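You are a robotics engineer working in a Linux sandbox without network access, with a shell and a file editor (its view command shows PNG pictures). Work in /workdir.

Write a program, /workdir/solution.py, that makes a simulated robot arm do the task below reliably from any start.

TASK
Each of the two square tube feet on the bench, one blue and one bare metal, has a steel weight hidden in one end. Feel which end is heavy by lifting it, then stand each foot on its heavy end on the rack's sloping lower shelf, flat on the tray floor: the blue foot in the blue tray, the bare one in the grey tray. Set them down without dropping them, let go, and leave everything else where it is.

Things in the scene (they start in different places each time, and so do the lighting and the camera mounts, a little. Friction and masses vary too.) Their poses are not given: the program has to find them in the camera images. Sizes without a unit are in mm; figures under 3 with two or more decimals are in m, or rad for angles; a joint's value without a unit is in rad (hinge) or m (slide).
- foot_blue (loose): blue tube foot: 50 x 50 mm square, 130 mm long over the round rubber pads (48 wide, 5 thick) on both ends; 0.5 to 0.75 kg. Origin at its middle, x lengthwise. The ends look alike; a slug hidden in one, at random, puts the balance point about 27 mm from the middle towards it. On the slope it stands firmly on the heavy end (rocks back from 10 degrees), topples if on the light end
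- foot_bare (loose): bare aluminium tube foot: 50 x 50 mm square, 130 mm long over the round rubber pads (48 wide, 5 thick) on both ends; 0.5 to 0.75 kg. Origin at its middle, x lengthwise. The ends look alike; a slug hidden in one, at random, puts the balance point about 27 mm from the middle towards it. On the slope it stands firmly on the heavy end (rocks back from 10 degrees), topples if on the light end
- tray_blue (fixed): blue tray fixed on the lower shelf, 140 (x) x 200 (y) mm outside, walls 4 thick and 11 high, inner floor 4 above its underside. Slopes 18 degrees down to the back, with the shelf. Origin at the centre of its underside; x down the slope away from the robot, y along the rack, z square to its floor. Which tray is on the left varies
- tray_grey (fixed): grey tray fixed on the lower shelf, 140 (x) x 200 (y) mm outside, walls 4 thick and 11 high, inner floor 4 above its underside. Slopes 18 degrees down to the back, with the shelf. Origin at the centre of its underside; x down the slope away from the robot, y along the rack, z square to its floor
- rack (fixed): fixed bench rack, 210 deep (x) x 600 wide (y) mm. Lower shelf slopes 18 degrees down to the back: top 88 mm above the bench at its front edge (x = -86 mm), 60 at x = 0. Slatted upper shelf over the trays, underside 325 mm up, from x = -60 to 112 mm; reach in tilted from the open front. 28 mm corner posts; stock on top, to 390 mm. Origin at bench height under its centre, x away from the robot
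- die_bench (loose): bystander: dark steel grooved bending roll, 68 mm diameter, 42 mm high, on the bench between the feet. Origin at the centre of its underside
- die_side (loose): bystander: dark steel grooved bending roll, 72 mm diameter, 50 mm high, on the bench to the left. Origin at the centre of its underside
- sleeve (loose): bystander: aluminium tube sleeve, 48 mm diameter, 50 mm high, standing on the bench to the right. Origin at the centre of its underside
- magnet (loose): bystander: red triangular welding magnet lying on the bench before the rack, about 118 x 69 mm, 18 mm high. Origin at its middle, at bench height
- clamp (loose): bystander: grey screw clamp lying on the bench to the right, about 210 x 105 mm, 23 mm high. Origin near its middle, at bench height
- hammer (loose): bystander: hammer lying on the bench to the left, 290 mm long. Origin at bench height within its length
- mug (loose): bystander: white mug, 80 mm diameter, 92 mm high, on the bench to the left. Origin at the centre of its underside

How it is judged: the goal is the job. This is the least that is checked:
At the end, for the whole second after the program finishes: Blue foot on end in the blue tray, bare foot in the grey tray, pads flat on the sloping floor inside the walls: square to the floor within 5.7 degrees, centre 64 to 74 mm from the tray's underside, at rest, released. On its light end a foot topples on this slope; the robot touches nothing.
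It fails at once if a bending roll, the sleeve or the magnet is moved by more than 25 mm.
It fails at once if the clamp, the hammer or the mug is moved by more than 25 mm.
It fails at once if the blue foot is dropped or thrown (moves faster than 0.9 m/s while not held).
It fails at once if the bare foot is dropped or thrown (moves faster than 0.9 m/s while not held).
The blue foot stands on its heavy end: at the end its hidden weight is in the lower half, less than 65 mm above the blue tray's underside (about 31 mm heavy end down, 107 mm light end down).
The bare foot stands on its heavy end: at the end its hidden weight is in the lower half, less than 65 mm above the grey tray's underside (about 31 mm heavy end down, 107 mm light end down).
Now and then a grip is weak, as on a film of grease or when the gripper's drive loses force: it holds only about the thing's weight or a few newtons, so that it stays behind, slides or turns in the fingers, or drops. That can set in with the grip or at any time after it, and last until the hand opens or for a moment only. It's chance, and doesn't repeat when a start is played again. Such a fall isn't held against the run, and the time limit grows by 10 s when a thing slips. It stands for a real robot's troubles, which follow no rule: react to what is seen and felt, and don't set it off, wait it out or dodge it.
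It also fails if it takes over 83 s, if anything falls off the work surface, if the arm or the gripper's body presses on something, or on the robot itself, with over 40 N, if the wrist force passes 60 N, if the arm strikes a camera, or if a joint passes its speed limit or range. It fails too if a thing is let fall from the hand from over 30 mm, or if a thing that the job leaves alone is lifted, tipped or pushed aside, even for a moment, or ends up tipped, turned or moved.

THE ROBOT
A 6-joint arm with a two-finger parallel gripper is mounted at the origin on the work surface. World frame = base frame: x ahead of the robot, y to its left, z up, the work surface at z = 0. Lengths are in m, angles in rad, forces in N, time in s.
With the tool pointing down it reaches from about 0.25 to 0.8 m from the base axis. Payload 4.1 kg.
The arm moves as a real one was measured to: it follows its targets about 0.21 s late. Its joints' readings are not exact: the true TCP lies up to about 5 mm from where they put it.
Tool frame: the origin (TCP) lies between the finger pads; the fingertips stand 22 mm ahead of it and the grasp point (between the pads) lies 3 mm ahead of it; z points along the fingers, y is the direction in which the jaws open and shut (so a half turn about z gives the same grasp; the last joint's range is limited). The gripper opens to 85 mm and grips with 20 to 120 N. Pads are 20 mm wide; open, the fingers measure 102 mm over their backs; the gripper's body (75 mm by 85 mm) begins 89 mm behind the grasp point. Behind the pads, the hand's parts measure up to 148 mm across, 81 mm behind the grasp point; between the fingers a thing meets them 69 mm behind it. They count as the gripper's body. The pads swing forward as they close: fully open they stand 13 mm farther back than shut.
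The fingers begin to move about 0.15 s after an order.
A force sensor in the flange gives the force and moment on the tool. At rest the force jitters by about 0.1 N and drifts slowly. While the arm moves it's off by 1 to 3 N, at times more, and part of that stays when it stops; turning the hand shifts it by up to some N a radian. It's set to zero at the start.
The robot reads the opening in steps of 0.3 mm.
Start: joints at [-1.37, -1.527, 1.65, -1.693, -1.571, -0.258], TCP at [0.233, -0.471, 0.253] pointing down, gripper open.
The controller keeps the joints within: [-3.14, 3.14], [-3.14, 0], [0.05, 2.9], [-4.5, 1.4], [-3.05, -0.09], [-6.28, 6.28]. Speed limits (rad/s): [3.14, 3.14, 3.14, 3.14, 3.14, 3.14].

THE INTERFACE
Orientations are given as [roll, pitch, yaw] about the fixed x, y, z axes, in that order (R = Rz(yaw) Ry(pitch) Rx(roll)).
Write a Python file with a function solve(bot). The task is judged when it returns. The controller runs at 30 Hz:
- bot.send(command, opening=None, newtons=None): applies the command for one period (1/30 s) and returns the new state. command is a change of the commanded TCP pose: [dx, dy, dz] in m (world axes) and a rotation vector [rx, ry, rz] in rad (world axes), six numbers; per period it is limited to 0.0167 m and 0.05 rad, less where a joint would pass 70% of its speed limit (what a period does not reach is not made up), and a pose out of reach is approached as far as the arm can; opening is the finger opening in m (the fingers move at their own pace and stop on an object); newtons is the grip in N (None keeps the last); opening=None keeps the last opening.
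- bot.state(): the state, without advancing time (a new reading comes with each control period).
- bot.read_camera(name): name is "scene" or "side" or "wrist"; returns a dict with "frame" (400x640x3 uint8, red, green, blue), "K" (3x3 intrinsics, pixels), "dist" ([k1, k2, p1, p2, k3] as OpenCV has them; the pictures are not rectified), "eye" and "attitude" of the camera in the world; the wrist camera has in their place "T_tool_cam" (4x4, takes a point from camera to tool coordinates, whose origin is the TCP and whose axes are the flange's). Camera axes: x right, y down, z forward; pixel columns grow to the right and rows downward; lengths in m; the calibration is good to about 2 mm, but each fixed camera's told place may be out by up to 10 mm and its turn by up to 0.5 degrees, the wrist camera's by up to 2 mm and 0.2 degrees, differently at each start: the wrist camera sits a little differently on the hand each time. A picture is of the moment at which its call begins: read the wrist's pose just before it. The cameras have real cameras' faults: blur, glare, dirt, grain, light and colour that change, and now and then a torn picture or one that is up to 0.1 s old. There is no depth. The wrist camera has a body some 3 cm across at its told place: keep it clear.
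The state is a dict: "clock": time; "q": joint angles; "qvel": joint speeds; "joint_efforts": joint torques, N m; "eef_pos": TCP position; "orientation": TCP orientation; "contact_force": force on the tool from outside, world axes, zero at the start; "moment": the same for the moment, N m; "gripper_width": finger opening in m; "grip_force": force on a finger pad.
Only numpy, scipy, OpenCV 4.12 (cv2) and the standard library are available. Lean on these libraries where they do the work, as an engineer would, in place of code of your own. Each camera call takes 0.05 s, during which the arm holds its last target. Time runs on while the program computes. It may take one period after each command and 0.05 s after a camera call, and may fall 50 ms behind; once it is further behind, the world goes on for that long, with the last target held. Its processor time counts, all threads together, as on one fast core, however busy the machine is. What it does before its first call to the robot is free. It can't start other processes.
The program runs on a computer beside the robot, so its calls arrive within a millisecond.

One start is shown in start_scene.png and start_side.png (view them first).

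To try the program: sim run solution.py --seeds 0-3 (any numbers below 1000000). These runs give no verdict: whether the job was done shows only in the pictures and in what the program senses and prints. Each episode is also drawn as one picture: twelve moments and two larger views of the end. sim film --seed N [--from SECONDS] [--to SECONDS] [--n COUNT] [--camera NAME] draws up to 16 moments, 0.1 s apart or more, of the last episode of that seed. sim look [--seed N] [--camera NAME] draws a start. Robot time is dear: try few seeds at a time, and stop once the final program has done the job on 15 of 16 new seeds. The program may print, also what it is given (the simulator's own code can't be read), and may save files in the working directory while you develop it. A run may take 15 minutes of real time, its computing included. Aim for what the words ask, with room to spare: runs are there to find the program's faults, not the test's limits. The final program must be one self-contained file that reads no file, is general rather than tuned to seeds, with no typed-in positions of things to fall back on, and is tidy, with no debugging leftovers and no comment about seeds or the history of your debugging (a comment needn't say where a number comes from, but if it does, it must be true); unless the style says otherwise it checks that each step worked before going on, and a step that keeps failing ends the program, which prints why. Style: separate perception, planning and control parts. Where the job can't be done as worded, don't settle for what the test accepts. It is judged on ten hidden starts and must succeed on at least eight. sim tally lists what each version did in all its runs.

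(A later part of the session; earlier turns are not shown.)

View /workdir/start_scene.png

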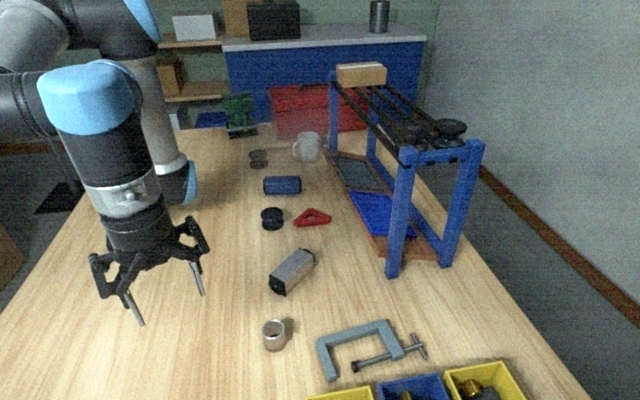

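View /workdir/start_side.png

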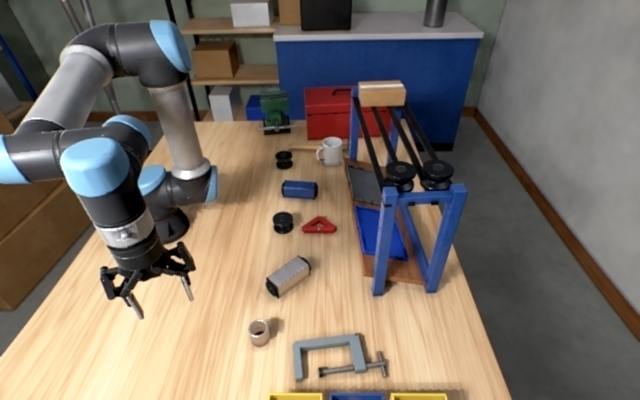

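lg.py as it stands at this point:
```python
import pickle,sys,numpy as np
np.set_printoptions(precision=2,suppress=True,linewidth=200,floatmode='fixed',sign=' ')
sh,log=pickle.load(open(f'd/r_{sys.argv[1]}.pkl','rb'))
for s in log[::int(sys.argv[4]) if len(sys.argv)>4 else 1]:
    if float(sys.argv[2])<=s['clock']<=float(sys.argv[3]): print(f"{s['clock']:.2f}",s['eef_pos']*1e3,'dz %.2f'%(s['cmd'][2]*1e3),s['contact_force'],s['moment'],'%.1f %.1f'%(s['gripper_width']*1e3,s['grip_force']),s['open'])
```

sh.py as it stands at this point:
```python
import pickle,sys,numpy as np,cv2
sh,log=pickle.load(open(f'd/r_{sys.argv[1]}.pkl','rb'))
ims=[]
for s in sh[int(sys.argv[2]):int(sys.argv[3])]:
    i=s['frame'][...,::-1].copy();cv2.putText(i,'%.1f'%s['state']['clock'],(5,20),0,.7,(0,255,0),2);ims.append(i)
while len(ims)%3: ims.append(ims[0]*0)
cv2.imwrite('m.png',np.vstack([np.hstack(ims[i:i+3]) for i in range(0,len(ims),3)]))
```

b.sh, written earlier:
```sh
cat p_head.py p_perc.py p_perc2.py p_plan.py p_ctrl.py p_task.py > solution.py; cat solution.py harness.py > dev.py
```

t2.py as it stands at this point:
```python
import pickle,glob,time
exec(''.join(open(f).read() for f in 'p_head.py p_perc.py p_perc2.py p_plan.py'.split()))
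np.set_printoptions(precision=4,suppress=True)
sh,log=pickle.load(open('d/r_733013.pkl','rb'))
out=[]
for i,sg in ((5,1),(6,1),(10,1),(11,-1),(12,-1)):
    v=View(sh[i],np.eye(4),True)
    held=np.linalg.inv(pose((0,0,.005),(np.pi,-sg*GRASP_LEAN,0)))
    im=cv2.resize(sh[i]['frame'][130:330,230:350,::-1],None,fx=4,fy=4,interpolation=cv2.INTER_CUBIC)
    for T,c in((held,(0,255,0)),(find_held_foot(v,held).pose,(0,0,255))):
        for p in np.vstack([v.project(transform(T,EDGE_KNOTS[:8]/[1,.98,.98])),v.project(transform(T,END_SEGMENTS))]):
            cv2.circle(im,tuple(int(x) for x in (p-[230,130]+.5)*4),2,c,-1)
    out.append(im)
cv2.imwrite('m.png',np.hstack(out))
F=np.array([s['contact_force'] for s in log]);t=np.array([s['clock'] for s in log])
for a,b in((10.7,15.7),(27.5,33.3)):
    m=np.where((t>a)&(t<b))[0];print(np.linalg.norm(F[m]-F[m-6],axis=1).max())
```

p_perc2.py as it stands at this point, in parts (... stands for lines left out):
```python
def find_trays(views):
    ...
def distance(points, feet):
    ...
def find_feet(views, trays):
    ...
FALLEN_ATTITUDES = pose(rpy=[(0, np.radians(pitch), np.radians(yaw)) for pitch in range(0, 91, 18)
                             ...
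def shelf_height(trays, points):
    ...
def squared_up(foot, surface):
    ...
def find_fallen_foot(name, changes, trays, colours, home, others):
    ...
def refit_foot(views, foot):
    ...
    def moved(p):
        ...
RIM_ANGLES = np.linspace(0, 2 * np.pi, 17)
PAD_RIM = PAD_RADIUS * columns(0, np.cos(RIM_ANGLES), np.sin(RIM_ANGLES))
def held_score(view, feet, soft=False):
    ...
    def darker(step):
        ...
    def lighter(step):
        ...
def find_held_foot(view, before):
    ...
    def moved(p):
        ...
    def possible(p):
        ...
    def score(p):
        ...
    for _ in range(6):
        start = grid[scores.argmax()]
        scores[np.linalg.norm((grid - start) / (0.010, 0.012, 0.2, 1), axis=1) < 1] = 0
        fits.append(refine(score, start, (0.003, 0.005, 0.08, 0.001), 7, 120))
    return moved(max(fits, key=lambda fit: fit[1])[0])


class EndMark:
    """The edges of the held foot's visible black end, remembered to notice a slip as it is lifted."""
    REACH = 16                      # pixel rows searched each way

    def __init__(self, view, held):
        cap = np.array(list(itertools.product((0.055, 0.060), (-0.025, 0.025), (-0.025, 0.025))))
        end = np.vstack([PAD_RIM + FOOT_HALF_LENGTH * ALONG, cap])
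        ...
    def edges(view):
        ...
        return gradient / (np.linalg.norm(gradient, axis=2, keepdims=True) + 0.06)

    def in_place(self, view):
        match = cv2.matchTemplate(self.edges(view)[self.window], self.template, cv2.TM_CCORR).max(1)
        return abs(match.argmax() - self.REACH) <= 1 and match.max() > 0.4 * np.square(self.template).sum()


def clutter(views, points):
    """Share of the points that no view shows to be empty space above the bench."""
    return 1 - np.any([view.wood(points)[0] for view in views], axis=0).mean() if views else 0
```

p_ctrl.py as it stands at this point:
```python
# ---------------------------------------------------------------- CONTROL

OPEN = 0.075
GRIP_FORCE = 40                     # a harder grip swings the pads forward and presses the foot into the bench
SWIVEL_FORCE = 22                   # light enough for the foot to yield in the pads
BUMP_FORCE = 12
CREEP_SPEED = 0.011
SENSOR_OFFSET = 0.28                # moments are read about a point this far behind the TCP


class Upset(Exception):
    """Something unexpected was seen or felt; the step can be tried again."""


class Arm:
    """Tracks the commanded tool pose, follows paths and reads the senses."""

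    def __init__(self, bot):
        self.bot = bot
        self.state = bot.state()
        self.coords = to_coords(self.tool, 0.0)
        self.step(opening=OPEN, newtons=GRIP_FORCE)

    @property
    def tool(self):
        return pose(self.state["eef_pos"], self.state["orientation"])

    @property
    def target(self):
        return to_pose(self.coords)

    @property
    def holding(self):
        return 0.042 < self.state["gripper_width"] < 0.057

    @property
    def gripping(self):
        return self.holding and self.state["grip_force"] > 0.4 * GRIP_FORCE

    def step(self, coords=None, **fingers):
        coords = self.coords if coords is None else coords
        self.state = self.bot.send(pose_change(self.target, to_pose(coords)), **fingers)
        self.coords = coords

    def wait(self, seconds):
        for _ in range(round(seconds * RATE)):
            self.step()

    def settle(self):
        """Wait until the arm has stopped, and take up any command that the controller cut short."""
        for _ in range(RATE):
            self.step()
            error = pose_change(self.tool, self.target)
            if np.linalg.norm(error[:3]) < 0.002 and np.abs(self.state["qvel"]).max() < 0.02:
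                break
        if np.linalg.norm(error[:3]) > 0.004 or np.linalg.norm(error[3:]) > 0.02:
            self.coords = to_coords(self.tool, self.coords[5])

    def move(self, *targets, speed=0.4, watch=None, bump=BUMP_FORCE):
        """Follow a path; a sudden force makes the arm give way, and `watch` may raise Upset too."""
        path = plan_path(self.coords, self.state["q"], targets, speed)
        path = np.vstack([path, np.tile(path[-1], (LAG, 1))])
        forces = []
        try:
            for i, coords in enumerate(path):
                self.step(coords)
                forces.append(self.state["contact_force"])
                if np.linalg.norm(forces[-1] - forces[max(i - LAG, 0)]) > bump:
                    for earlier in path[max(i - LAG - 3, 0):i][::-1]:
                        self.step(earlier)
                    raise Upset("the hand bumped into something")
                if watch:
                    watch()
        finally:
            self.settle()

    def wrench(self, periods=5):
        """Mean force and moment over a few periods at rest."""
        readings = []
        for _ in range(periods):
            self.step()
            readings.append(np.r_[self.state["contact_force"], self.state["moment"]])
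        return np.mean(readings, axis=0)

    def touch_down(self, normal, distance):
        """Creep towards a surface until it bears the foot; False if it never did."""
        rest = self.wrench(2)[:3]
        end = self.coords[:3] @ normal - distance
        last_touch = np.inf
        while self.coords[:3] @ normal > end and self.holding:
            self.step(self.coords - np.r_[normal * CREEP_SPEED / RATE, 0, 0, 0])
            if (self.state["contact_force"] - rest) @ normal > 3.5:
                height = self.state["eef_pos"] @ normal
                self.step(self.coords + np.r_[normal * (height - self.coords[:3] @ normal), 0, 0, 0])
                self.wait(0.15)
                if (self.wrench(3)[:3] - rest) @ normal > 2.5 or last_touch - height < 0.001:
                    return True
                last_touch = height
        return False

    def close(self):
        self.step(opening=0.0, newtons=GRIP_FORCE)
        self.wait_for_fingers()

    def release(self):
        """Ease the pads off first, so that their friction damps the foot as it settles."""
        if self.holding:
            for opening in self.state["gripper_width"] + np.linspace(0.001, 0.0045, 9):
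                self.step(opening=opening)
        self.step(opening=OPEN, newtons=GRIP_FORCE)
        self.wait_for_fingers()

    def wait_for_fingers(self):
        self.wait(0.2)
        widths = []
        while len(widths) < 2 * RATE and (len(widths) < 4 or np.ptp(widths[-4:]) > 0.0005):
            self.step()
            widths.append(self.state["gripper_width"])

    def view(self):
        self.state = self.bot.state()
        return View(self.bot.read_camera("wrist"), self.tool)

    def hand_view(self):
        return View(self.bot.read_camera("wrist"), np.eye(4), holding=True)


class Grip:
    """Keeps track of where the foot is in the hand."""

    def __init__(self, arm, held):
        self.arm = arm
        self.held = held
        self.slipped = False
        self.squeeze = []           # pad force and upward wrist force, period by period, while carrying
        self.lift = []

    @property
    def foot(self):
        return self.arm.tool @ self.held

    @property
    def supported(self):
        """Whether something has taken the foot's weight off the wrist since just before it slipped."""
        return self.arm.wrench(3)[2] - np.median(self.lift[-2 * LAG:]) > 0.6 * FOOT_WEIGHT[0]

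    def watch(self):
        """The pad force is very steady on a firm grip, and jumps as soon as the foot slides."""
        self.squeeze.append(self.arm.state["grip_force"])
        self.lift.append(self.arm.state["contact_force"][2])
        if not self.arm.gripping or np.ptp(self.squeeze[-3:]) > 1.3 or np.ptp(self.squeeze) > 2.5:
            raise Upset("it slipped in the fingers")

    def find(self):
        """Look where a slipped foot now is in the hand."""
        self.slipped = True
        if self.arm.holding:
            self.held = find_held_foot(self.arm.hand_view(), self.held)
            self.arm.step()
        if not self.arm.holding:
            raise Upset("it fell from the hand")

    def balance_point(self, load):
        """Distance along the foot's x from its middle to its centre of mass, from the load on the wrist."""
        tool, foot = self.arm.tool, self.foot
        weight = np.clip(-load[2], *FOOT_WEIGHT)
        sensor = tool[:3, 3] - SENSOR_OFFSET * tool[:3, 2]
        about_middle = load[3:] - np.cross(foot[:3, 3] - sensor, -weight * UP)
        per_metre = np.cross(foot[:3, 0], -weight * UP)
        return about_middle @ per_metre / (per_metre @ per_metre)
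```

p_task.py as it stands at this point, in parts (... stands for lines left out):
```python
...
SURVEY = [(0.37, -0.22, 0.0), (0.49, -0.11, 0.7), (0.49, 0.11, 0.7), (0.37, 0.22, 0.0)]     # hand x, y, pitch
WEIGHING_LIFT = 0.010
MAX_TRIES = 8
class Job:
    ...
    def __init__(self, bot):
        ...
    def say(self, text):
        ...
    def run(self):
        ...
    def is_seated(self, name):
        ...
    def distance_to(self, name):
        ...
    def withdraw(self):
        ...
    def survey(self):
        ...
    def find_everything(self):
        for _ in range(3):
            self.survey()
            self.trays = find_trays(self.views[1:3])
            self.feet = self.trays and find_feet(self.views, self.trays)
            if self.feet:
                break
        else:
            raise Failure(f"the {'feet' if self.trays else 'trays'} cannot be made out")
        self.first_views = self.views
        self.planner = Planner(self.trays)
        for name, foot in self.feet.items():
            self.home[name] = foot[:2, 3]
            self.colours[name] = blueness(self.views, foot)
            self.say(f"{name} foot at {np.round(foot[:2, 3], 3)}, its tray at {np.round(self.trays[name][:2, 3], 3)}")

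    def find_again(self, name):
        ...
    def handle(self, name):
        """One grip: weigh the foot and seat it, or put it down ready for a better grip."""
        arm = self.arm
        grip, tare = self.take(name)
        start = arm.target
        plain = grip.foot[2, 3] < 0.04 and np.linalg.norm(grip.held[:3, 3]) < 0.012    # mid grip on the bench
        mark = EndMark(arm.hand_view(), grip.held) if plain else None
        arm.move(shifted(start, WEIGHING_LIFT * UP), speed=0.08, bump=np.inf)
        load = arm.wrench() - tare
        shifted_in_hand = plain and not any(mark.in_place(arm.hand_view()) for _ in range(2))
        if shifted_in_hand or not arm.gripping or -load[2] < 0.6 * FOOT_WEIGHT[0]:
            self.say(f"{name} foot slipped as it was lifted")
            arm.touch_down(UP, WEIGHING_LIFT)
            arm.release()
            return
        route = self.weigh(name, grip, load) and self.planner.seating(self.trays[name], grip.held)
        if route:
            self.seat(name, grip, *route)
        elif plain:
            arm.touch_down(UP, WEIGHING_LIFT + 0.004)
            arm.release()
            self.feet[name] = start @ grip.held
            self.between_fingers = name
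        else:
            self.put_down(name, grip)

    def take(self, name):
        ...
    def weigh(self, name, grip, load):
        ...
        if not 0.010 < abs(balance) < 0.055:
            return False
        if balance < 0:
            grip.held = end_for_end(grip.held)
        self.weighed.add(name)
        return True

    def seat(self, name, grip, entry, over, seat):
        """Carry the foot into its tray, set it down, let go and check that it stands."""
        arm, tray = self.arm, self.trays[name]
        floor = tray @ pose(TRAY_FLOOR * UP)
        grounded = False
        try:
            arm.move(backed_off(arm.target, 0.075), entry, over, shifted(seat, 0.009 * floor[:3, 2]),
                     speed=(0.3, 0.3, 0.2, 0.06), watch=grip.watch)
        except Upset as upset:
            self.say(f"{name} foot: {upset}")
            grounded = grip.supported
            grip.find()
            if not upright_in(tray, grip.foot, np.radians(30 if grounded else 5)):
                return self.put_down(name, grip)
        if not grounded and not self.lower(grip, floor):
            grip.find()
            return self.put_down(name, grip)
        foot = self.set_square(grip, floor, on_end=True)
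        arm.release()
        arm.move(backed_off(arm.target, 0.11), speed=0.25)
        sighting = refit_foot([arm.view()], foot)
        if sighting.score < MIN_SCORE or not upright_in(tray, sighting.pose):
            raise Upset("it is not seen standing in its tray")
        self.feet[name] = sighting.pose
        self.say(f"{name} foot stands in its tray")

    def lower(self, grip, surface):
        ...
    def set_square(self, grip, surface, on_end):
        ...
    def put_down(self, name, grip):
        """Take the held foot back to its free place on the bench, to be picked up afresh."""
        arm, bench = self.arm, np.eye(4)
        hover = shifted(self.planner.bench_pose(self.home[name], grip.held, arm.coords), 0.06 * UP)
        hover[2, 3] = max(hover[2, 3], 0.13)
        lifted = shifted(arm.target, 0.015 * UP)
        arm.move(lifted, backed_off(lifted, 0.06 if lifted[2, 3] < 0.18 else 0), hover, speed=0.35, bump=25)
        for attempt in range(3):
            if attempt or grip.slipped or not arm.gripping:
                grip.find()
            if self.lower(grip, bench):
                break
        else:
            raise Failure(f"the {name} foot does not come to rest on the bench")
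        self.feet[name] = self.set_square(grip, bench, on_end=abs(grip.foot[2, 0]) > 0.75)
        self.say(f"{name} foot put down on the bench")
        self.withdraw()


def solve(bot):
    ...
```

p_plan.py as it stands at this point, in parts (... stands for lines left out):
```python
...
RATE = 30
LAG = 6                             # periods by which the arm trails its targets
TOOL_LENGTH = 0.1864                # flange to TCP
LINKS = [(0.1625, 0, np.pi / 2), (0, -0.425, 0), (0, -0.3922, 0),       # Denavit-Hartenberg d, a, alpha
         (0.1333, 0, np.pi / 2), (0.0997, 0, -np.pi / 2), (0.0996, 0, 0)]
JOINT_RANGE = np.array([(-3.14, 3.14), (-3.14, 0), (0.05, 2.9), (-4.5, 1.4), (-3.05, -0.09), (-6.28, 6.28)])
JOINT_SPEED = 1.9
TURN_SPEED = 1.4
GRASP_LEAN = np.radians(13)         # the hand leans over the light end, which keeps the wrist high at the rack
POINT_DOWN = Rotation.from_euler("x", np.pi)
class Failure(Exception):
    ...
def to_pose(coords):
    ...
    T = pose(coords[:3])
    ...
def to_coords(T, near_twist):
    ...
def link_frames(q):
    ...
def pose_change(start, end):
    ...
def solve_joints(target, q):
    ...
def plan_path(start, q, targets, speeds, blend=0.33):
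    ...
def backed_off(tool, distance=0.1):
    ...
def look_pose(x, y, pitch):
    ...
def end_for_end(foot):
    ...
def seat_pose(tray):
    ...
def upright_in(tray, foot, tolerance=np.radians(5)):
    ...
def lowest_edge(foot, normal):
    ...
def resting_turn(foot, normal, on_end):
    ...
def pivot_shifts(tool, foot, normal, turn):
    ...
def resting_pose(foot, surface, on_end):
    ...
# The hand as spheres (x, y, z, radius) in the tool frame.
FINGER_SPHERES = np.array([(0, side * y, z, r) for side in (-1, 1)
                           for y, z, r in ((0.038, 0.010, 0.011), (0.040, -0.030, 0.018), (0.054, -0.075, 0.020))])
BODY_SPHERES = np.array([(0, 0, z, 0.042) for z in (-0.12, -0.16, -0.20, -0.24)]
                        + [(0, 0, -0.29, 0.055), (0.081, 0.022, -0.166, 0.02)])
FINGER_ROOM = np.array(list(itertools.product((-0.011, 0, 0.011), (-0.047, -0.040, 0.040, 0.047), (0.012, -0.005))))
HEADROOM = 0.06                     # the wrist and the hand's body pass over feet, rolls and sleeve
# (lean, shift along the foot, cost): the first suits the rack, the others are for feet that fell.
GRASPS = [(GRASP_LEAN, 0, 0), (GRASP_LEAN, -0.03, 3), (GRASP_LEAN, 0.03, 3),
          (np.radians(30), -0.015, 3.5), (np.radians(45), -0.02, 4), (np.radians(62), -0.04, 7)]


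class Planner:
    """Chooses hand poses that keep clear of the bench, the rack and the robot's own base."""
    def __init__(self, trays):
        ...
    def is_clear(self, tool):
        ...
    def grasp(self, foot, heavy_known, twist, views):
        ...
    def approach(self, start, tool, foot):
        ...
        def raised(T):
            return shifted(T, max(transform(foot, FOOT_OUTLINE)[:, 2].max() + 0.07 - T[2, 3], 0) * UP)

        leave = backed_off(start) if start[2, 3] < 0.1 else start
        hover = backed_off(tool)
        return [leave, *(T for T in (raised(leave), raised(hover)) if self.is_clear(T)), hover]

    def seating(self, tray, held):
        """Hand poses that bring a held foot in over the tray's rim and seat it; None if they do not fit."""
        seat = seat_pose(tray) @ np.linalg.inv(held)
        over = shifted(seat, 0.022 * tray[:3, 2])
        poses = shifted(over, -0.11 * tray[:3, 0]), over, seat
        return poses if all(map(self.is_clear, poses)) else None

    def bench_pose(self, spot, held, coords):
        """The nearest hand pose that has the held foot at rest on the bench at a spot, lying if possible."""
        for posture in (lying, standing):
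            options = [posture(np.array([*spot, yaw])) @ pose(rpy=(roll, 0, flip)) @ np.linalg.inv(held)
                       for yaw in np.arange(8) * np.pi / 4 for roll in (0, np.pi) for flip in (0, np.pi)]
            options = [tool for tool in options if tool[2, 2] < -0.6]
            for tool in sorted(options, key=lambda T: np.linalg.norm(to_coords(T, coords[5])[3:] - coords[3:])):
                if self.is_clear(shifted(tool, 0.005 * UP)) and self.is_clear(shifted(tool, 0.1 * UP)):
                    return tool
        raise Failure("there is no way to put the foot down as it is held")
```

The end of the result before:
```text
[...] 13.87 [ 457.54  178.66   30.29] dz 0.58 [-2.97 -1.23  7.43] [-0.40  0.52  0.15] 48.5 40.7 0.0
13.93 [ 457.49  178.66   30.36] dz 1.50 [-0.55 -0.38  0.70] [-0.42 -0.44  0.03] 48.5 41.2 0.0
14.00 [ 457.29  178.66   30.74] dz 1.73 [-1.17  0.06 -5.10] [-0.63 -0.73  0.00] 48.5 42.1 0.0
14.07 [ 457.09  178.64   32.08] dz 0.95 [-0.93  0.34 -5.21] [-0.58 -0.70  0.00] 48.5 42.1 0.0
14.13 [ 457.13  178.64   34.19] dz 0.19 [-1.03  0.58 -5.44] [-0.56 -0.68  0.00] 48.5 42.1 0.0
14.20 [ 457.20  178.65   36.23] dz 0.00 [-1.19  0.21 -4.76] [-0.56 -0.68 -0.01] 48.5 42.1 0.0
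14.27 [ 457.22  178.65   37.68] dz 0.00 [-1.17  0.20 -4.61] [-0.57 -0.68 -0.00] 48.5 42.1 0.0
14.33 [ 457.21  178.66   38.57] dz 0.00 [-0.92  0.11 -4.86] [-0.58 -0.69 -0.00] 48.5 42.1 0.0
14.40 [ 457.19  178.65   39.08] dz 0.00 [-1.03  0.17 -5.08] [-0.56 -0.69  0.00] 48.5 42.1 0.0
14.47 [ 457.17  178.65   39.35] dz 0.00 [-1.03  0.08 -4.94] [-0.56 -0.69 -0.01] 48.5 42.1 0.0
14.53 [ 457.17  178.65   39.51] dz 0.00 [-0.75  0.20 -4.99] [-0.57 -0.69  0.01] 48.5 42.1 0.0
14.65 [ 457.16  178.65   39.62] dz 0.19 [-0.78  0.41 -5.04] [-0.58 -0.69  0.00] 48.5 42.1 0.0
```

```bash
cd /workdir; python3 - <<'E'
s=open('p_perc2.py').read()
a=s.index("class EndMark");b=s.index("def clutter")
open('p_perc2.py','w').write(s[:a]+s[b:])
s=open('p_ctrl.py').read()
s=s.replace('''    @property
    def gripping(self):
        return self.holding and self.state["grip_force"] > 0.4 * GRIP_FORCE

''','')
s=s.replace('''        self.coords = to_coords(self.tool, 0.0)
        self.step(''','''        self.coords = to_coords(self.tool, 0.0)
        self.pad_forces = []        # one per period
        self.step(''')
s=s.replace('''        self.coords = coords

''','''        self.coords = coords
        self.pad_forces.append(self.state["grip_force"])

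''')
a=s.index("class Grip");b=s.index("    def find(self)")
s=s[:a]+'''class Grip:
    """Keeps track of where the foot is in the hand, and of whether it is firmly held."""

    def __init__(self, arm, held):
        self.arm = arm
        self.held = held            # the foot's pose in the tool frame
        self.slipped = False
        self.closed_at = self.aloft_at = len(arm.pad_forces) - 1
        self.upward_forces = []

    @property
    def foot(self):
        return self.arm.tool @ self.held

    @property
    def firm(self):
        """On a firm grip the pad force is very steady; it jumps as soon as the foot slides."""
        forces = self.arm.pad_forces
        in_range = 0.85 * GRIP_FORCE < min(forces[self.closed_at:]) and max(forces[self.closed_at:]) < 1.12 * GRIP_FORCE
        return self.arm.holding and in_range and np.ptp(forces[self.aloft_at:]) < 1.6

    def lift(self, height):
        self.arm.move(shifted(self.arm.target, height * UP), speed=0.08, bump=np.inf)
        self.aloft_at = len(self.arm.pad_forces) - 1

    def watch(self):
        self.upward_forces.append(self.arm.state["contact_force"][2])
        if not self.firm:
            raise Upset("it slipped in the fingers")

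    def is_supported(self):
        """Whether something has taken the foot's weight off the wrist since it was last watched."""
        before = self.upward_forces[-3 * LAG:]
        return bool(before) and self.arm.wrench(3)[2] - np.median(before) > 0.6 * FOOT_WEIGHT[0]

'''+s[b:]
open('p_ctrl.py','w').write(s)
s=open('p_task.py').read()
a=s.index("        mark = EndMark");b=s.index("            self.say(f\"{name} foot slipped as")
s=s[:a]+'''        grip.lift(WEIGHING_LIFT)
        load = arm.wrench() - tare
        if not grip.firm or -load[2] < 0.6 * FOOT_WEIGHT[0]:
'''+s[b:]
s=s.replace("            self.between_fingers = name\n","            self.between_fingers = name if arm.tool[2, 3] < start[2, 3] + 0.003 else None\n")
s=s.replace("grip.supported","grip.is_supported()").replace("grip.slipped or not arm.gripping","grip.slipped or not grip.firm")
open('p_task.py','w').write(s)
E
sh b.sh; cat > fault.py <<'E'

# ---- fault injection: loosen the fingers once, when the carried foot passes a given x
FAULT = dict(x=%s, opening=%s, periods=%s)
_send = _Rec.send
def _faulty(s, c, opening=None, newtons=None):
    st = s.bot.state(); left = getattr(s, 'left', None)
    if left is None and s.open == 0 and st['eef_pos'][2] > .09 and st['eef_pos'][0] > FAULT['x']:
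        s.left = left = FAULT['periods']; print('FAULT at', round(st['clock'], 1), st['eef_pos'])
        return _send(s, c, FAULT['opening'], newtons)
    if left:
        s.left = 0 if opening is not None else left - 1
        if s.left == 0 and opening is None: opening = 0.0
    return _send(s, c, opening, newtons)
_Rec.send = _faulty
E
cat > f.sh <<'E'
python3 -c "import sys;open('devf.py','w').write(open('dev.py').read()+open('fault.py').read()%('$2','$3','$4'))"; sim run devf.py --seeds $1 | grep -v -e printed -e "its tray at"
E
sh f.sh 20 0.50 0.0522 12; sh f.sh 21 0.66 0.0522 1000
```

```text
seed 20: ran (37.97 s, 1.82 s of it while the program computed)
  peaks (forces smoothed over 0.04 s; joint_speed as a share of its limit): {'wrist_N': 21.85, 'joint_speed': 0.6}
    [ 10.6 s] blue foot weighs 6.0 N and balances +23 mm from its middle
    FAULT at 12.0 [0.504  0.1512 0.1482]
    [ 12.7 s] blue foot: it slipped in the fingers
    [ 12.8 s] blue foot: it fell from the hand
    [ 21.4 s] blue foot found at [0.593 0.018 0.035]
    [ 26.6 s] bare foot weighs 6.3 N and balances -26 mm from its middle
    [ 31.2 s] bare foot weighs 7.0 N and balances +18 mm from its middle
    [ 36.6 s] bare foot stands in its tray
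    [ 36.6 s] stopped: the foot lies where the hand cannot get at it
    log 717772
seed 20 drawn, picture: /workdir/pics/film_29_20.png
1 run
seed 21: ran (26.45 s, 1.33 s of it while the program computed)
  peaks (forces smoothed over 0.04 s; joint_speed as a share of its limit): {'wrist_N': 17.97, 'joint_speed': 0.57}
    [  9.7 s] bare foot weighs 6.5 N and balances +27 mm from its middle
    FAULT at 12.8 [ 0.6608 -0.1072  0.1674]
    [ 13.3 s] bare foot: it slipped in the fingers
    [ 25.1 s] stopped: the bare foot does not come to rest on the bench
    log 678398
seed 21 drawn, picture: /workdir/pics/film_30_21.png
1 run
```

```bash
cd /workdir; python3 lg.py 678398 12.7 25 4; python3 sh.py 678398 5 14; cp m.png m2.png; OPENBLAS_NUM_THREADS=1 python3 t5.py 717772:15:blue;  sim film --seed 20 --from 11.9 --to 13.5 --n 12 --camera side
```

View /workdir/m2.png

View /workdir/m.png

View /workdir/pics/film_30_21.png

```text
12.78 [ 666.87 -107.82  165.36] dz -1.99 [ 1.57 -1.37 -5.04] [ 0.24  3.03  0.00] 48.5 42.7 0.0522
12.92 [ 687.57 -109.50  157.17] dz -1.78 [ 2.52 -2.14 -5.04] [ 0.29  2.89  0.07] 49.8 7.5 0.0522
13.05 [ 697.63 -110.13  150.83] dz 0.00 [ 1.08 -2.46  1.11] [ 0.16  1.51  0.04] 52.3 0.0 0.0522
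13.18 [ 700.78 -110.23  147.46] dz 0.00 [ 1.14 -2.54  1.26] [ 0.16  1.50  0.03] 52.3 0.0 0.0522
13.32 [ 701.73 -110.29  146.38] dz 0.00 [ 0.87 -2.55  1.28] [ 0.16  1.48  0.03] 52.3 0.0 0.0522
13.77 [ 702.12 -110.31  145.97] dz 0.00 [ 0.99 -2.24  1.69] [ 0.15  1.50  0.03] 52.3 0.0 0.0522
13.90 [ 702.08 -110.32  146.10] dz 3.64 [ 1.37 -2.44  1.01] [ 0.15  1.54  0.03] 52.3 0.0 0.0522
14.03 [ 699.32 -110.14  151.08] dz 6.17 [ 3.02 -2.45 -0.06] [ 0.17  1.57  0.05] 52.3 0.0 0.0522
14.17 [ 683.59 -108.19  167.23] dz 2.07 [ 3.24 -3.25  1.46] [ 0.11  1.47 -0.05] 52.3 0.0 0.0522
14.30 [658.00 -95.28 183.30] dz 0.41 [-0.37 -3.95  2.05] [ 0.09  1.45 -0.12] 52.3 0.0 0.0522
14.43 [633.11 -66.36 191.37] dz 0.41 [ 0.71 -4.05  0.38] [ 0.13  1.41 -0.04] 52.3 0.0 0.0522
14.57 [609.28 -29.47 194.65] dz 0.41 [ 1.12 -2.70  1.88] [ 0.13  1.31 -0.00] 52.3 0.0 0.0522
14.70 [ 585.39    9.87  196.18] dz 0.41 [ 0.12 -2.92  1.16] [ 0.15  1.19 -0.00] 52.3 0.0 0.0522
14.83 [ 561.37   49.81  197.43] dz 0.41 [-0.36 -2.37  0.90] [ 0.12  1.06 -0.02] 52.3 0.0 0.0522
14.97 [ 537.24   89.86  198.75] dz 0.41 [ 1.27 -2.34  0.91] [ 0.14  0.94 -0.03] 52.3 0.0 0.0522
15.10 [ 513.08  129.87  200.26] dz 0.41 [-0.05 -1.70  0.81] [ 0.08  0.78 -0.03] 52.3 0.0 0.0522
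15.23 [ 488.93  169.82  201.87] dz 0.38 [ 0.24 -1.69  0.55] [ 0.08  0.67 -0.03] 52.3 0.0 0.0522
15.37 [ 465.31  208.63  203.72] dz 0.13 [-0.17 -2.09 -0.50] [ 0.17  0.52 -0.03] 52.3 0.0 0.0522
15.50 [ 447.16  237.00  205.36] dz 0.00 [-0.96 -1.64  0.86] [ 0.22  0.44 -0.01] 52.3 0.0 0.0522
15.63 [ 438.52  249.23  206.20] dz 0.00 [-0.15 -1.88  0.62] [ 0.12  0.35 -0.06] 52.3 0.0 0.0522
15.77 [ 435.54  253.16  206.40] dz 0.00 [ 0.22 -2.18  0.66] [ 0.07  0.34 -0.06] 52.3 0.0 0.0522
15.90 [ 434.63  254.32  206.48] dz 0.00 [-0.06 -2.34  0.24] [ 0.06  0.31 -0.07] 52.3 0.0 0.0522
16.39 [ 434.26  254.79  206.51] dz -0.18 [ 0.27 -2.49  0.23] [ 0.05  0.32 -0.06] 52.3 0.0 0.0522
16.52 [ 434.27  254.80  206.22] dz -1.56 [-0.05 -2.30  0.44] [ 0.04  0.31 -0.06] 52.3 0.0 0.0522
16.66 [ 434.32  254.82  203.60] dz -2.00 [-0.49 -2.16  0.63] [ 0.04  0.28 -0.07] 52.3 0.0 0.0522
16.79 [ 434.32  254.82  197.77] dz -2.00 [-0.74 -2.35  0.79] [ 0.03  0.27 -0.07] 52.3 0.0 0.0522
16.93 [ 434.32  254.82  190.46] dz -2.00 [-0.43 -2.21  0.20] [ 0.03  0.30 -0.07] 52.3 0.0 0.0522
17.06 [ 434.33  254.82  182.65] dz -2.00 [-0.23 -2.11  0.82] [ 0.04  0.30 -0.07] 52.3 0.0 0.0522
17.19 [ 434.33  254.82  174.70] dz -2.00 [ 0.26 -2.31  0.80] [ 0.04  0.30 -0.08] 52.3 0.0 0.0522
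17.32 [ 434.32  254.82  166.70] dz -2.00 [-0.19 -2.79 -0.01] [ 0.04  0.31 -0.05] 52.3 0.0 0.0522
17.46 [ 434.33  254.82  158.72] dz -2.00 [-0.06 -2.23 -0.03] [ 0.06  0.31 -0.06] 52.3 0.0 0.0522
17.59 [ 434.33  254.82  150.73] dz -2.00 [-0.34 -2.39  0.58] [ 0.04  0.31 -0.07] 52.3 0.0 0.0522
17.73 [ 434.33  254.82  142.73] dz -2.00 [-0.10 -2.16  0.37] [ 0.03  0.30 -0.06] 52.3 0.0 0.0522
17.86 [ 434.33  254.82  134.73] dz -2.00 [-0.46 -2.07  0.24] [ 0.05  0.30 -0.07] 52.3 0.0 0.0522
17.99 [ 434.33  254.82  126.73] dz -2.00 [ 0.14 -2.49  0.38] [ 0.04  0.31 -0.07] 52.3 0.0 0.0522
18.12 [ 434.33  254.82  118.73] dz -2.00 [-0.27 -2.69  0.74] [ 0.05  0.30 -0.07] 52.3 0.0 0.0522
18.26 [ 434.32  254.82  110.75] dz -1.18 [-0.40 -2.29  0.47] [ 0.05  0.31 -0.07] 52.3 0.0 0.0522
18.39 [ 434.26  254.80  103.92] dz -0.04 [-0.50 -2.34  0.22] [ 0.04  0.30 -0.07] 52.3 0.0 0.0522
18.52 [ 434.22  254.79  100.35] dz 0.00 [-0.13 -2.56  0.21] [ 0.06  0.31 -0.07] 52.3 0.0 0.0522
18.66 [ 434.24  254.79   99.13] dz 0.00 [-0.08 -2.00  0.52] [ 0.04  0.30 -0.06] 52.3 0.0 0.0522
18.79 [ 434.26  254.80   98.73] dz -0.37 [-0.23 -2.40  0.27] [ 0.04  0.30 -0.07] 52.3 0.0 0.0522
18.93 [ 434.27  254.80   97.96] dz -0.37 [-0.19 -2.51  0.49] [ 0.05  0.30 -0.06] 52.3 0.0 0.0522
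19.06 [ 434.26  254.80   96.73] dz -0.37 [ 0.10 -2.47  0.53] [ 0.05  0.29 -0.07] 52.3 0.0 0.0522
19.19 [ 434.26  254.80   95.34] dz -0.37 [ 0.05 -2.27  0.32] [ 0.05  0.31 -0.06] 52.3 0.0 0.0522
19.32 [ 434.26  254.80   93.88] dz -0.37 [-0.28 -2.72  0.65] [ 0.06  0.29 -0.06] 52.3 0.0 0.0522
19.46 [ 434.25  254.80   92.42] dz -0.37 [-0.03 -2.23  0.35] [ 0.05  0.30 -0.07] 52.3 0.0 0.0522
19.59 [ 434.25  254.80   90.96] dz -0.37 [-0.21 -2.46  0.67] [ 0.05  0.30 -0.09] 52.3 0.0 0.0522
19.73 [ 434.26  254.80   89.50] dz -0.37 [ 0.08 -2.41  0.74] [ 0.03  0.30 -0.05] 52.3 0.0 0.0522
19.86 [ 434.26  254.80   88.03] dz -0.37 [ 0.21 -2.66  0.42] [ 0.05  0.30 -0.07] 52.3 0.0 0.0522
19.99 [ 434.26  254.80   86.57] dz -0.37 [ 0.09 -2.30  0.55] [ 0.05  0.31 -0.06] 52.3 0.0 0.0522
20.12 [ 434.26  254.80   85.10] dz -0.37 [-0.41 -2.32  0.30] [ 0.04  0.30 -0.08] 52.3 0.0 0.0522
20.26 [ 434.25  254.80   83.63] dz -0.37 [-0.48 -2.74  0.52] [ 0.05  0.29 -0.06] 52.3 0.0 0.0522
20.39 [ 434.25  254.80   82.16] dz -0.37 [-0.55 -2.61  0.47] [ 0.07  0.30 -0.08] 52.3 0.0 0.0522
20.52 [ 434.25  254.80   80.69] dz -0.37 [-0.20 -2.61  0.05] [ 0.06  0.31 -0.08] 52.3 0.0 0.0522
20.66 [ 434.25  254.80   79.23] dz -0.37 [-0.19 -2.62  0.11] [ 0.05  0.30 -0.07] 52.3 0.0 0.0522
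20.79 [ 434.26  254.80   77.76] dz -0.37 [-0.17 -2.66  0.46] [ 0.06  0.30 -0.07] 52.3 0.0 0.0522
20.93 [ 434.26  254.80   76.30] dz -0.37 [-0.20 -2.61  0.29] [ 0.06  0.30 -0.06] 52.3 0.0 0.0522
21.06 [ 434.26  254.80   74.83] dz -0.37 [-0.22 -2.09  0.49] [ 0.04  0.31 -0.06] 52.3 0.0 0.0522
21.19 [ 434.25  254.80   73.36] dz -0.37 [ 0.17 -2.39  0.39] [ 0.04  0.31 -0.05] 52.3 0.0 0.0522
21.32 [ 434.26  254.80   71.90] dz -0.37 [-0.17 -2.10  0.36] [ 0.04  0.31 -0.07] 52.3 0.0 0.0522
21.46 [ 434.26  254.80   70.43] dz -0.37 [-0.72 -1.98  0.24] [ 0.04  0.30 -0.07] 52.3 0.0 0.0522
21.59 [ 434.25  254.79   68.96] dz -0.37 [-0.70 -2.22  0.68] [ 0.04  0.29 -0.07] 52.3 0.0 0.0522
21.73 [ 434.26  254.80   67.50] dz -0.37 [-0.54 -2.12  0.68] [ 0.04  0.28 -0.06] 52.3 0.0 0.0522
21.86 [ 434.26  254.80   66.03] dz -0.37 [-0.44 -2.30  0.56] [ 0.04  0.29 -0.07] 52.3 0.0 0.0522
21.99 [ 434.25  254.80   64.56] dz -0.37 [-0.30 -2.11  0.19] [ 0.05  0.30 -0.07] 52.3 0.0 0.0522
22.43 [ 434.25  254.79   61.69] dz 0.00 [-0.36 -2.43 -0.17] [ 0.07  0.31 -0.08] 52.3 0.0 0.0522
22.57 [ 434.25  254.80   61.61] dz -0.37 [-0.33 -2.48 -0.35] [ 0.05  0.30 -0.08] 52.3 0.0 0.0522
22.70 [ 434.27  254.80   61.13] dz -0.37 [-0.07 -2.27  0.06] [ 0.05  0.31 -0.07] 52.3 0.0 0.0522
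22.83 [ 434.26  254.80   60.01] dz -0.37 [-0.47 -2.45  0.41] [ 0.04  0.29 -0.08] 52.3 0.0 0.0522
22.97 [ 434.26  254.80   58.65] dz -0.37 [-0.44 -2.34  0.30] [ 0.05  0.30 -0.07] 52.3 0.0 0.0522
23.10 [ 434.25  254.80   57.21] dz -0.37 [-0.37 -2.39  0.39] [ 0.05  0.29 -0.08] 52.3 0.0 0.0522
23.23 [ 434.26  254.80   55.76] dz -0.37 [-0.63 -2.24  0.37] [ 0.04  0.29 -0.07] 52.3 0.0 0.0522
23.37 [ 434.26  254.80   54.30] dz -0.37 [-0.32 -2.08  0.29] [ 0.04  0.28 -0.07] 52.3 0.0 0.0522
23.50 [ 434.26  254.80   52.84] dz -0.37 [-0.36 -2.38  0.46] [ 0.05  0.30 -0.08] 52.3 0.0 0.0522
23.95 [ 434.25  254.79   49.62] dz 0.00 [-0.51 -2.16  0.28] [ 0.03  0.30 -0.06] 52.3 0.0 0.0522
24.08 [ 434.25  254.80   49.53] dz -0.37 [-0.53 -2.03  0.37] [ 0.02  0.28 -0.06] 52.3 0.0 0.0522
24.22 [ 434.27  254.81   49.23] dz -0.37 [-0.64 -2.20  0.47] [ 0.05  0.28 -0.07] 52.3 0.0 0.0522
24.35 [ 434.26  254.80   48.23] dz -0.37 [-0.52 -1.93  0.20] [ 0.05  0.30 -0.07] 52.3 0.0 0.0522
24.48 [ 434.26  254.80   46.91] dz -0.37 [-0.47 -2.09  0.09] [ 0.05  0.30 -0.06] 52.3 0.0 0.0522
24.62 [ 434.26  254.80   45.48] dz -0.37 [-0.61 -2.43  0.49] [ 0.05  0.31 -0.08] 52.3 0.0 0.0522
24.75 [ 434.25  254.80   44.02] dz -0.37 [-0.72 -2.51 -0.12] [ 0.06  0.29 -0.06] 52.3 0.0 0.0522
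24.88 [ 434.26  254.80   42.56] dz -0.37 [-0.22 -2.19  0.25] [ 0.05  0.31 -0.07] 52.3 0.0 0.0522
717772:15:blue blue 2.8 s
  [0.593 0.018 0.035] axis [-0.013  0.989 -0.147] [0.63] 0.7005935871354408 [1.021] False
the foot lies where the hand cannot get at it
picture: /workdir/pics/part_0_20.png
```

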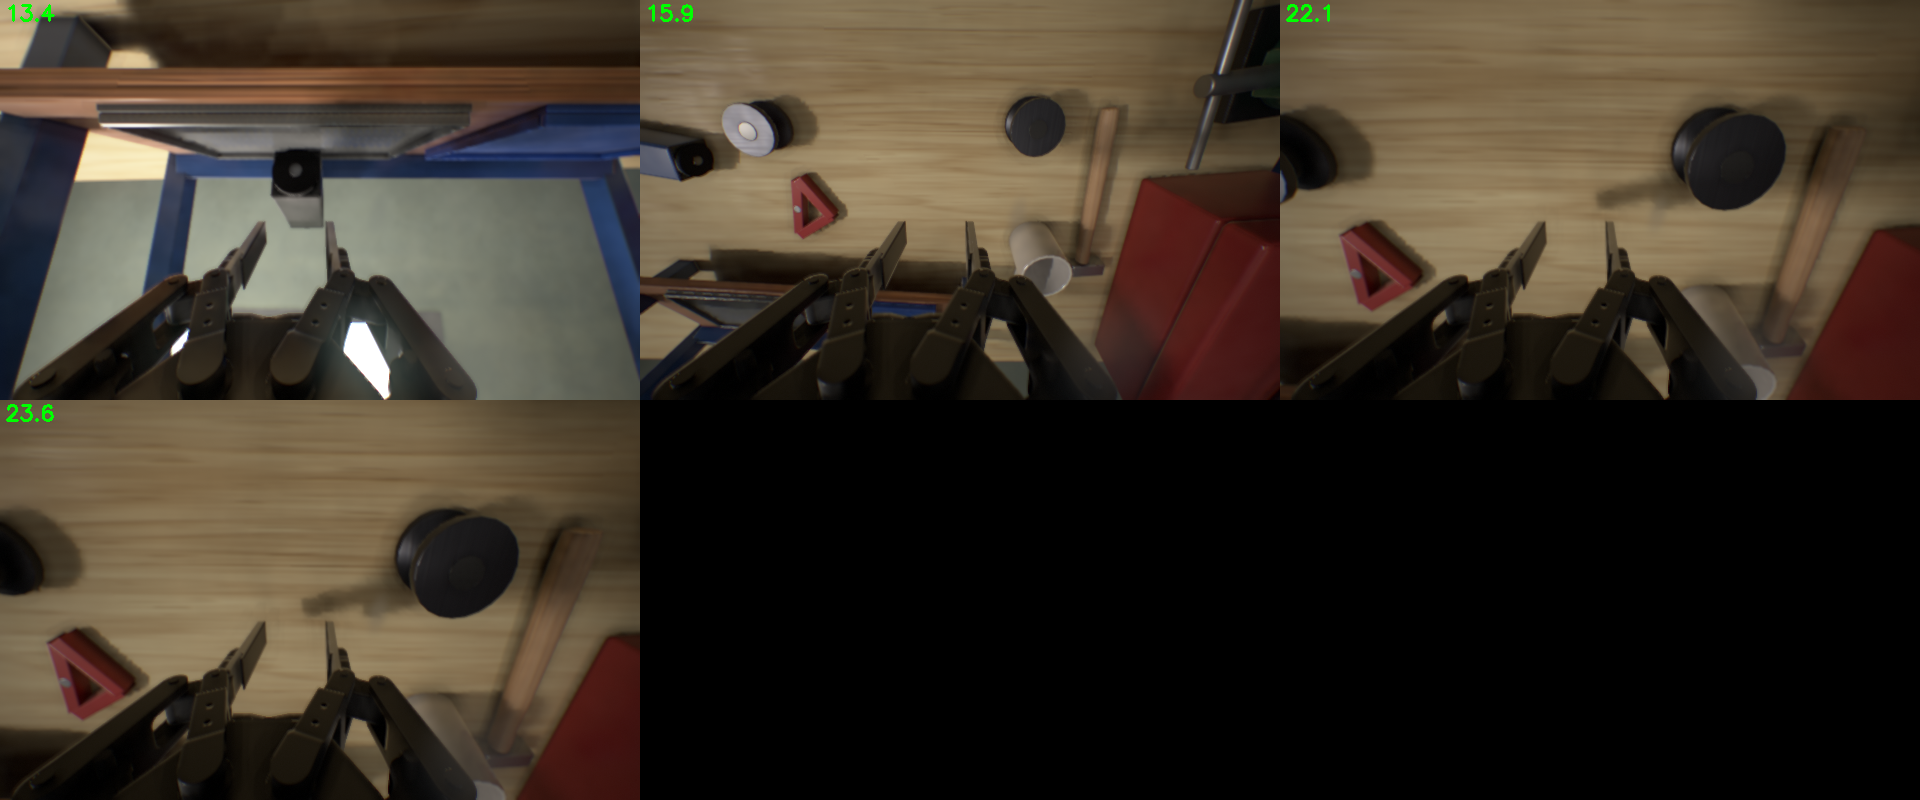

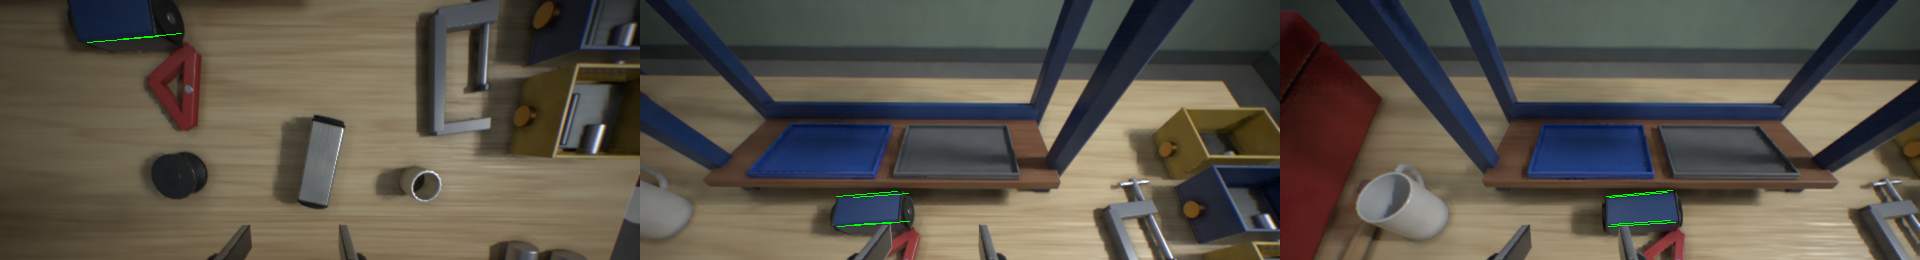

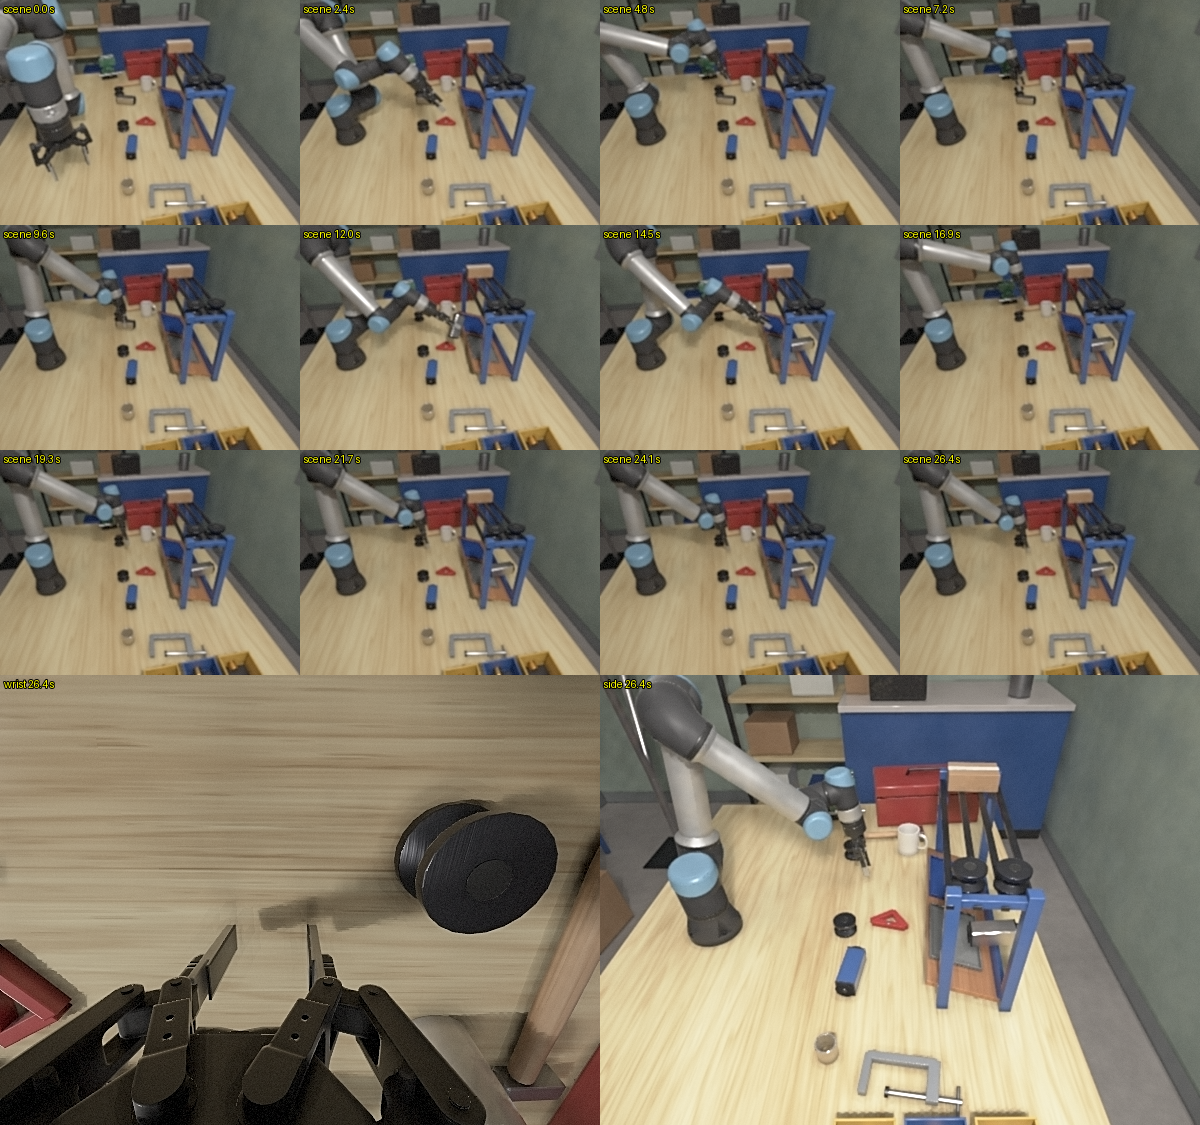

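```bash
cd /workdir; python3 - <<'E'
s=open('p_ctrl.py').read()
s=s.replace('''return 0.042 < self.state["gripper_width"] < 0.057''','''return 0.042 < self.state["gripper_width"] < 0.057 and max(self.pad_forces[-LAG:]) > 0.3''')
open('p_ctrl.py','w').write(s)
s=open('p_plan.py').read()
a=s.index("    def seating(self");b=s.index("    def bench_pose")
s=s[:a]+'''    def seating(self, tray, held, spot):
        """Hand poses that take a held foot into its tray; None if the hand would not fit.

        The foot is swung round over a free spot until its heavy end faces the robot, then
        raised on end before the rack and brought in along the slope, above the tray's rim."""
        turned = pose((*spot, CARRY_HEIGHT), (0, 0, np.arctan2(-tray[1, 0], -tray[0, 0]))) @ np.linalg.inv(held)
        seat = seat_pose(tray) @ np.linalg.inv(held)
        over = shifted(seat, 0.022 * tray[:3, 2])
        route = turned, shifted(over, -0.11 * tray[:3, 0]), over, seat
        return route if all(map(self.is_clear, route)) else None

'''+s[b:]
s=s.replace("# (lean, shift","CARRY_HEIGHT = HEADROOM + FOOT_HALF_WIDTH\n# (lean, shift")
open('p_plan.py','w').write(s)
s=open('p_task.py').read()
s=s.replace("self.planner.seating(self.trays[name], grip.held)","self.planner.seating(self.trays[name], grip.held, self.home[name])")
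s=s.replace("def seat(self, name, grip, entry,","def seat(self, name, grip, turned, entry,")
s=s.replace('''arm.move(backed_off(arm.target, 0.075), entry, over, shifted(seat, 0.009 * floor[:3, 2]),
                     speed=(0.3, 0.3, 0.2, 0.06), watch=grip.watch)''','''arm.move(backed_off(arm.target, 0.05), turned, entry, over, shifted(seat, 0.009 * floor[:3, 2]),
                     speed=(0.2, 0.3, 0.3, 0.2, 0.06), watch=grip.watch)''')
s=s.replace('''        arm.move(lifted, backed_off(lifted, 0.06 if lifted[2, 3] < 0.18 else 0), hover, speed=0.35, bump=25)
''','''        at_home = np.linalg.norm(grip.foot[:2, 3] - self.home[name]) < 0.04
        arm.move(lifted, backed_off(lifted, 0 if at_home else 0.06), hover, speed=0.35, bump=25)
''')
open('p_task.py','w').write(s)
s=open('fault.py').read()
s=s.replace("st['eef_pos'][2] > .09 and st['eef_pos'][0] > FAULT['x']","st['eef_pos'][2] > .08 and (st['eef_pos'][0] > FAULT['x'] if FAULT['x'] > .3 else st['eef_pos'][2] > FAULT['x'])")
open('fault.py','w').write(s)
E
sh b.sh; sh f.sh 21 0.66 0.0522 12; sh f.sh 22 0.085 0.0522 12; sh f.sh 23 0.135 0.0522 12; sh f.sh 24 0.12 0.0516 6
```

```text
seed 21: stopped at 54.97 s: the force at the wrist passed 60 N (54.97 s, 1.52 s of it while the program computed)
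  peaks (forces smoothed over 0.04 s; joint_speed as a share of its limit): {'wrist_N': 62.72, 'joint_speed': 0.61}
    [  9.8 s] bare foot weighs 6.8 N and balances +21 mm from its middle
    FAULT at 14.2 [ 0.6639 -0.1073  0.1662]
    [ 14.8 s] bare foot: it slipped in the fingers
    [ 14.8 s] bare foot: it fell from the hand
    [ 23.9 s] bare foot found at [ 0.765 -0.124  0.084]
    [ 29.6 s] blue foot weighs 6.4 N and balances -31 mm from its middle
    [ 34.3 s] blue foot weighs 6.2 N and balances +27 mm from its middle
    [ 41.1 s] blue foot stands in its tray
    [ 45.2 s] bare foot weighs 6.4 N and balances -1 mm from its middle
    [ 51.4 s] tipping the foot by 46 degrees to set it square
    log 678398
seed 21 drawn, picture: /workdir/pics/film_31_21.png
1 run
seed 22: ran (52.54 s, 1.11 s of it while the program computed)
  peaks (forces smoothed over 0.04 s; joint_speed as a share of its limit): {'wrist_N': 28.18, 'joint_speed': 0.61}
    [ 10.1 s] bare foot weighs 5.9 N and balances -25 mm from its middle
    [ 14.7 s] bare foot weighs 6.1 N and balances +26 mm from its middle
    FAULT at 15.3 [0.4322 0.1899 0.0852]
    [ 16.1 s] bare foot: it slipped in the fingers
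    [ 16.2 s] bare foot: it fell from the hand
    [ 23.0 s] bare foot found at [0.439 0.204 0.025]
    [ 27.7 s] blue foot weighs 7.2 N and balances +29 mm from its middle
    [ 35.3 s] blue foot stands in its tray
    [ 39.8 s] bare foot slipped as it was lifted
    [ 45.1 s] bare foot weighs 6.2 N and balances +23 mm from its middle
    [ 51.2 s] bare foot stands in its tray
    [ 51.2 s] both feet stand on their heavy ends in their trays
    log 680378
seed 22 drawn, picture: /workdir/pics/film_32_22.png
1 run
seed 23: ran (68.49 s, 2.33 s of it while the program computed)
  peaks (forces smoothed over 0.04 s; joint_speed as a share of its limit): {'wrist_N': 32.45, 'joint_speed': 0.6}
    [ 10.8 s] blue foot weighs 6.0 N and balances -25 mm from its middle
    [ 15.5 s] blue foot weighs 5.2 N and balances +33 mm from its middle
    FAULT at 16.9 [0.5155 0.0548 0.1355]
    [ 17.7 s] blue foot: it slipped in the fingers
    [ 17.8 s] blue foot: it fell from the hand
    [ 25.1 s] blue foot found at [ 0.579 -0.048  0.077]
    [ 35.9 s] blue foot put down on the bench
    [ 41.6 s] blue foot weighs 5.4 N and balances -22 mm from its middle
    [ 46.3 s] blue foot weighs 5.5 N and balances +28 mm from its middle
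    [ 52.1 s] blue foot stands in its tray
    [ 56.5 s] bare foot weighs 6.8 N and balances -26 mm from its middle
    [ 61.1 s] bare foot weighs 6.6 N and balances +28 mm from its middle
    [ 67.1 s] bare foot stands in its tray
    [ 67.1 s] both feet stand on their heavy ends in their trays
    log 1483858
seed 23 drawn, picture: /workdir/pics/film_33_23.png
1 run
seed 24: ran (65.08 s, 1.64 s of it while the program computed)
  peaks (forces smoothed over 0.04 s; joint_speed as a share of its limit): {'wrist_N': 23.17, 'joint_speed': 0.6}
    [ 10.5 s] blue foot weighs 7.4 N and balances -32 mm from its middle
    [ 15.2 s] blue foot weighs 6.9 N and balances +32 mm from its middle
    FAULT at 16.4 [0.4767 0.1306 0.1201]
    [ 17.1 s] blue foot: it slipped in the fingers
    [ 17.2 s] blue foot: it fell from the hand
    [ 24.4 s] blue foot found at [0.562 0.033 0.025]
    [ 29.3 s] bare foot weighs 7.2 N and balances +14 mm from its middle
    [ 37.1 s] bare foot stands in its tray
    [ 41.4 s] blue foot weighs 7.3 N and balances -21 mm from its middle
    [ 45.4 s] blue foot weighs 6.9 N and balances -22 mm from its middle
    [ 49.5 s] blue foot weighs 6.9 N and balances -23 mm from its middle
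    [ 53.5 s] blue foot weighs 7.3 N and balances -23 mm from its middle
    [ 57.6 s] blue foot weighs 7.2 N and balances -23 mm from its middle
    [ 61.7 s] blue foot weighs 7.2 N and balances -22 mm from its middle
    [ 63.8 s] stopped: the blue foot is still not in its tray after 8 tries
    log 1582208
seed 24 drawn, picture: /workdir/pics/film_34_24.png
1 run
```

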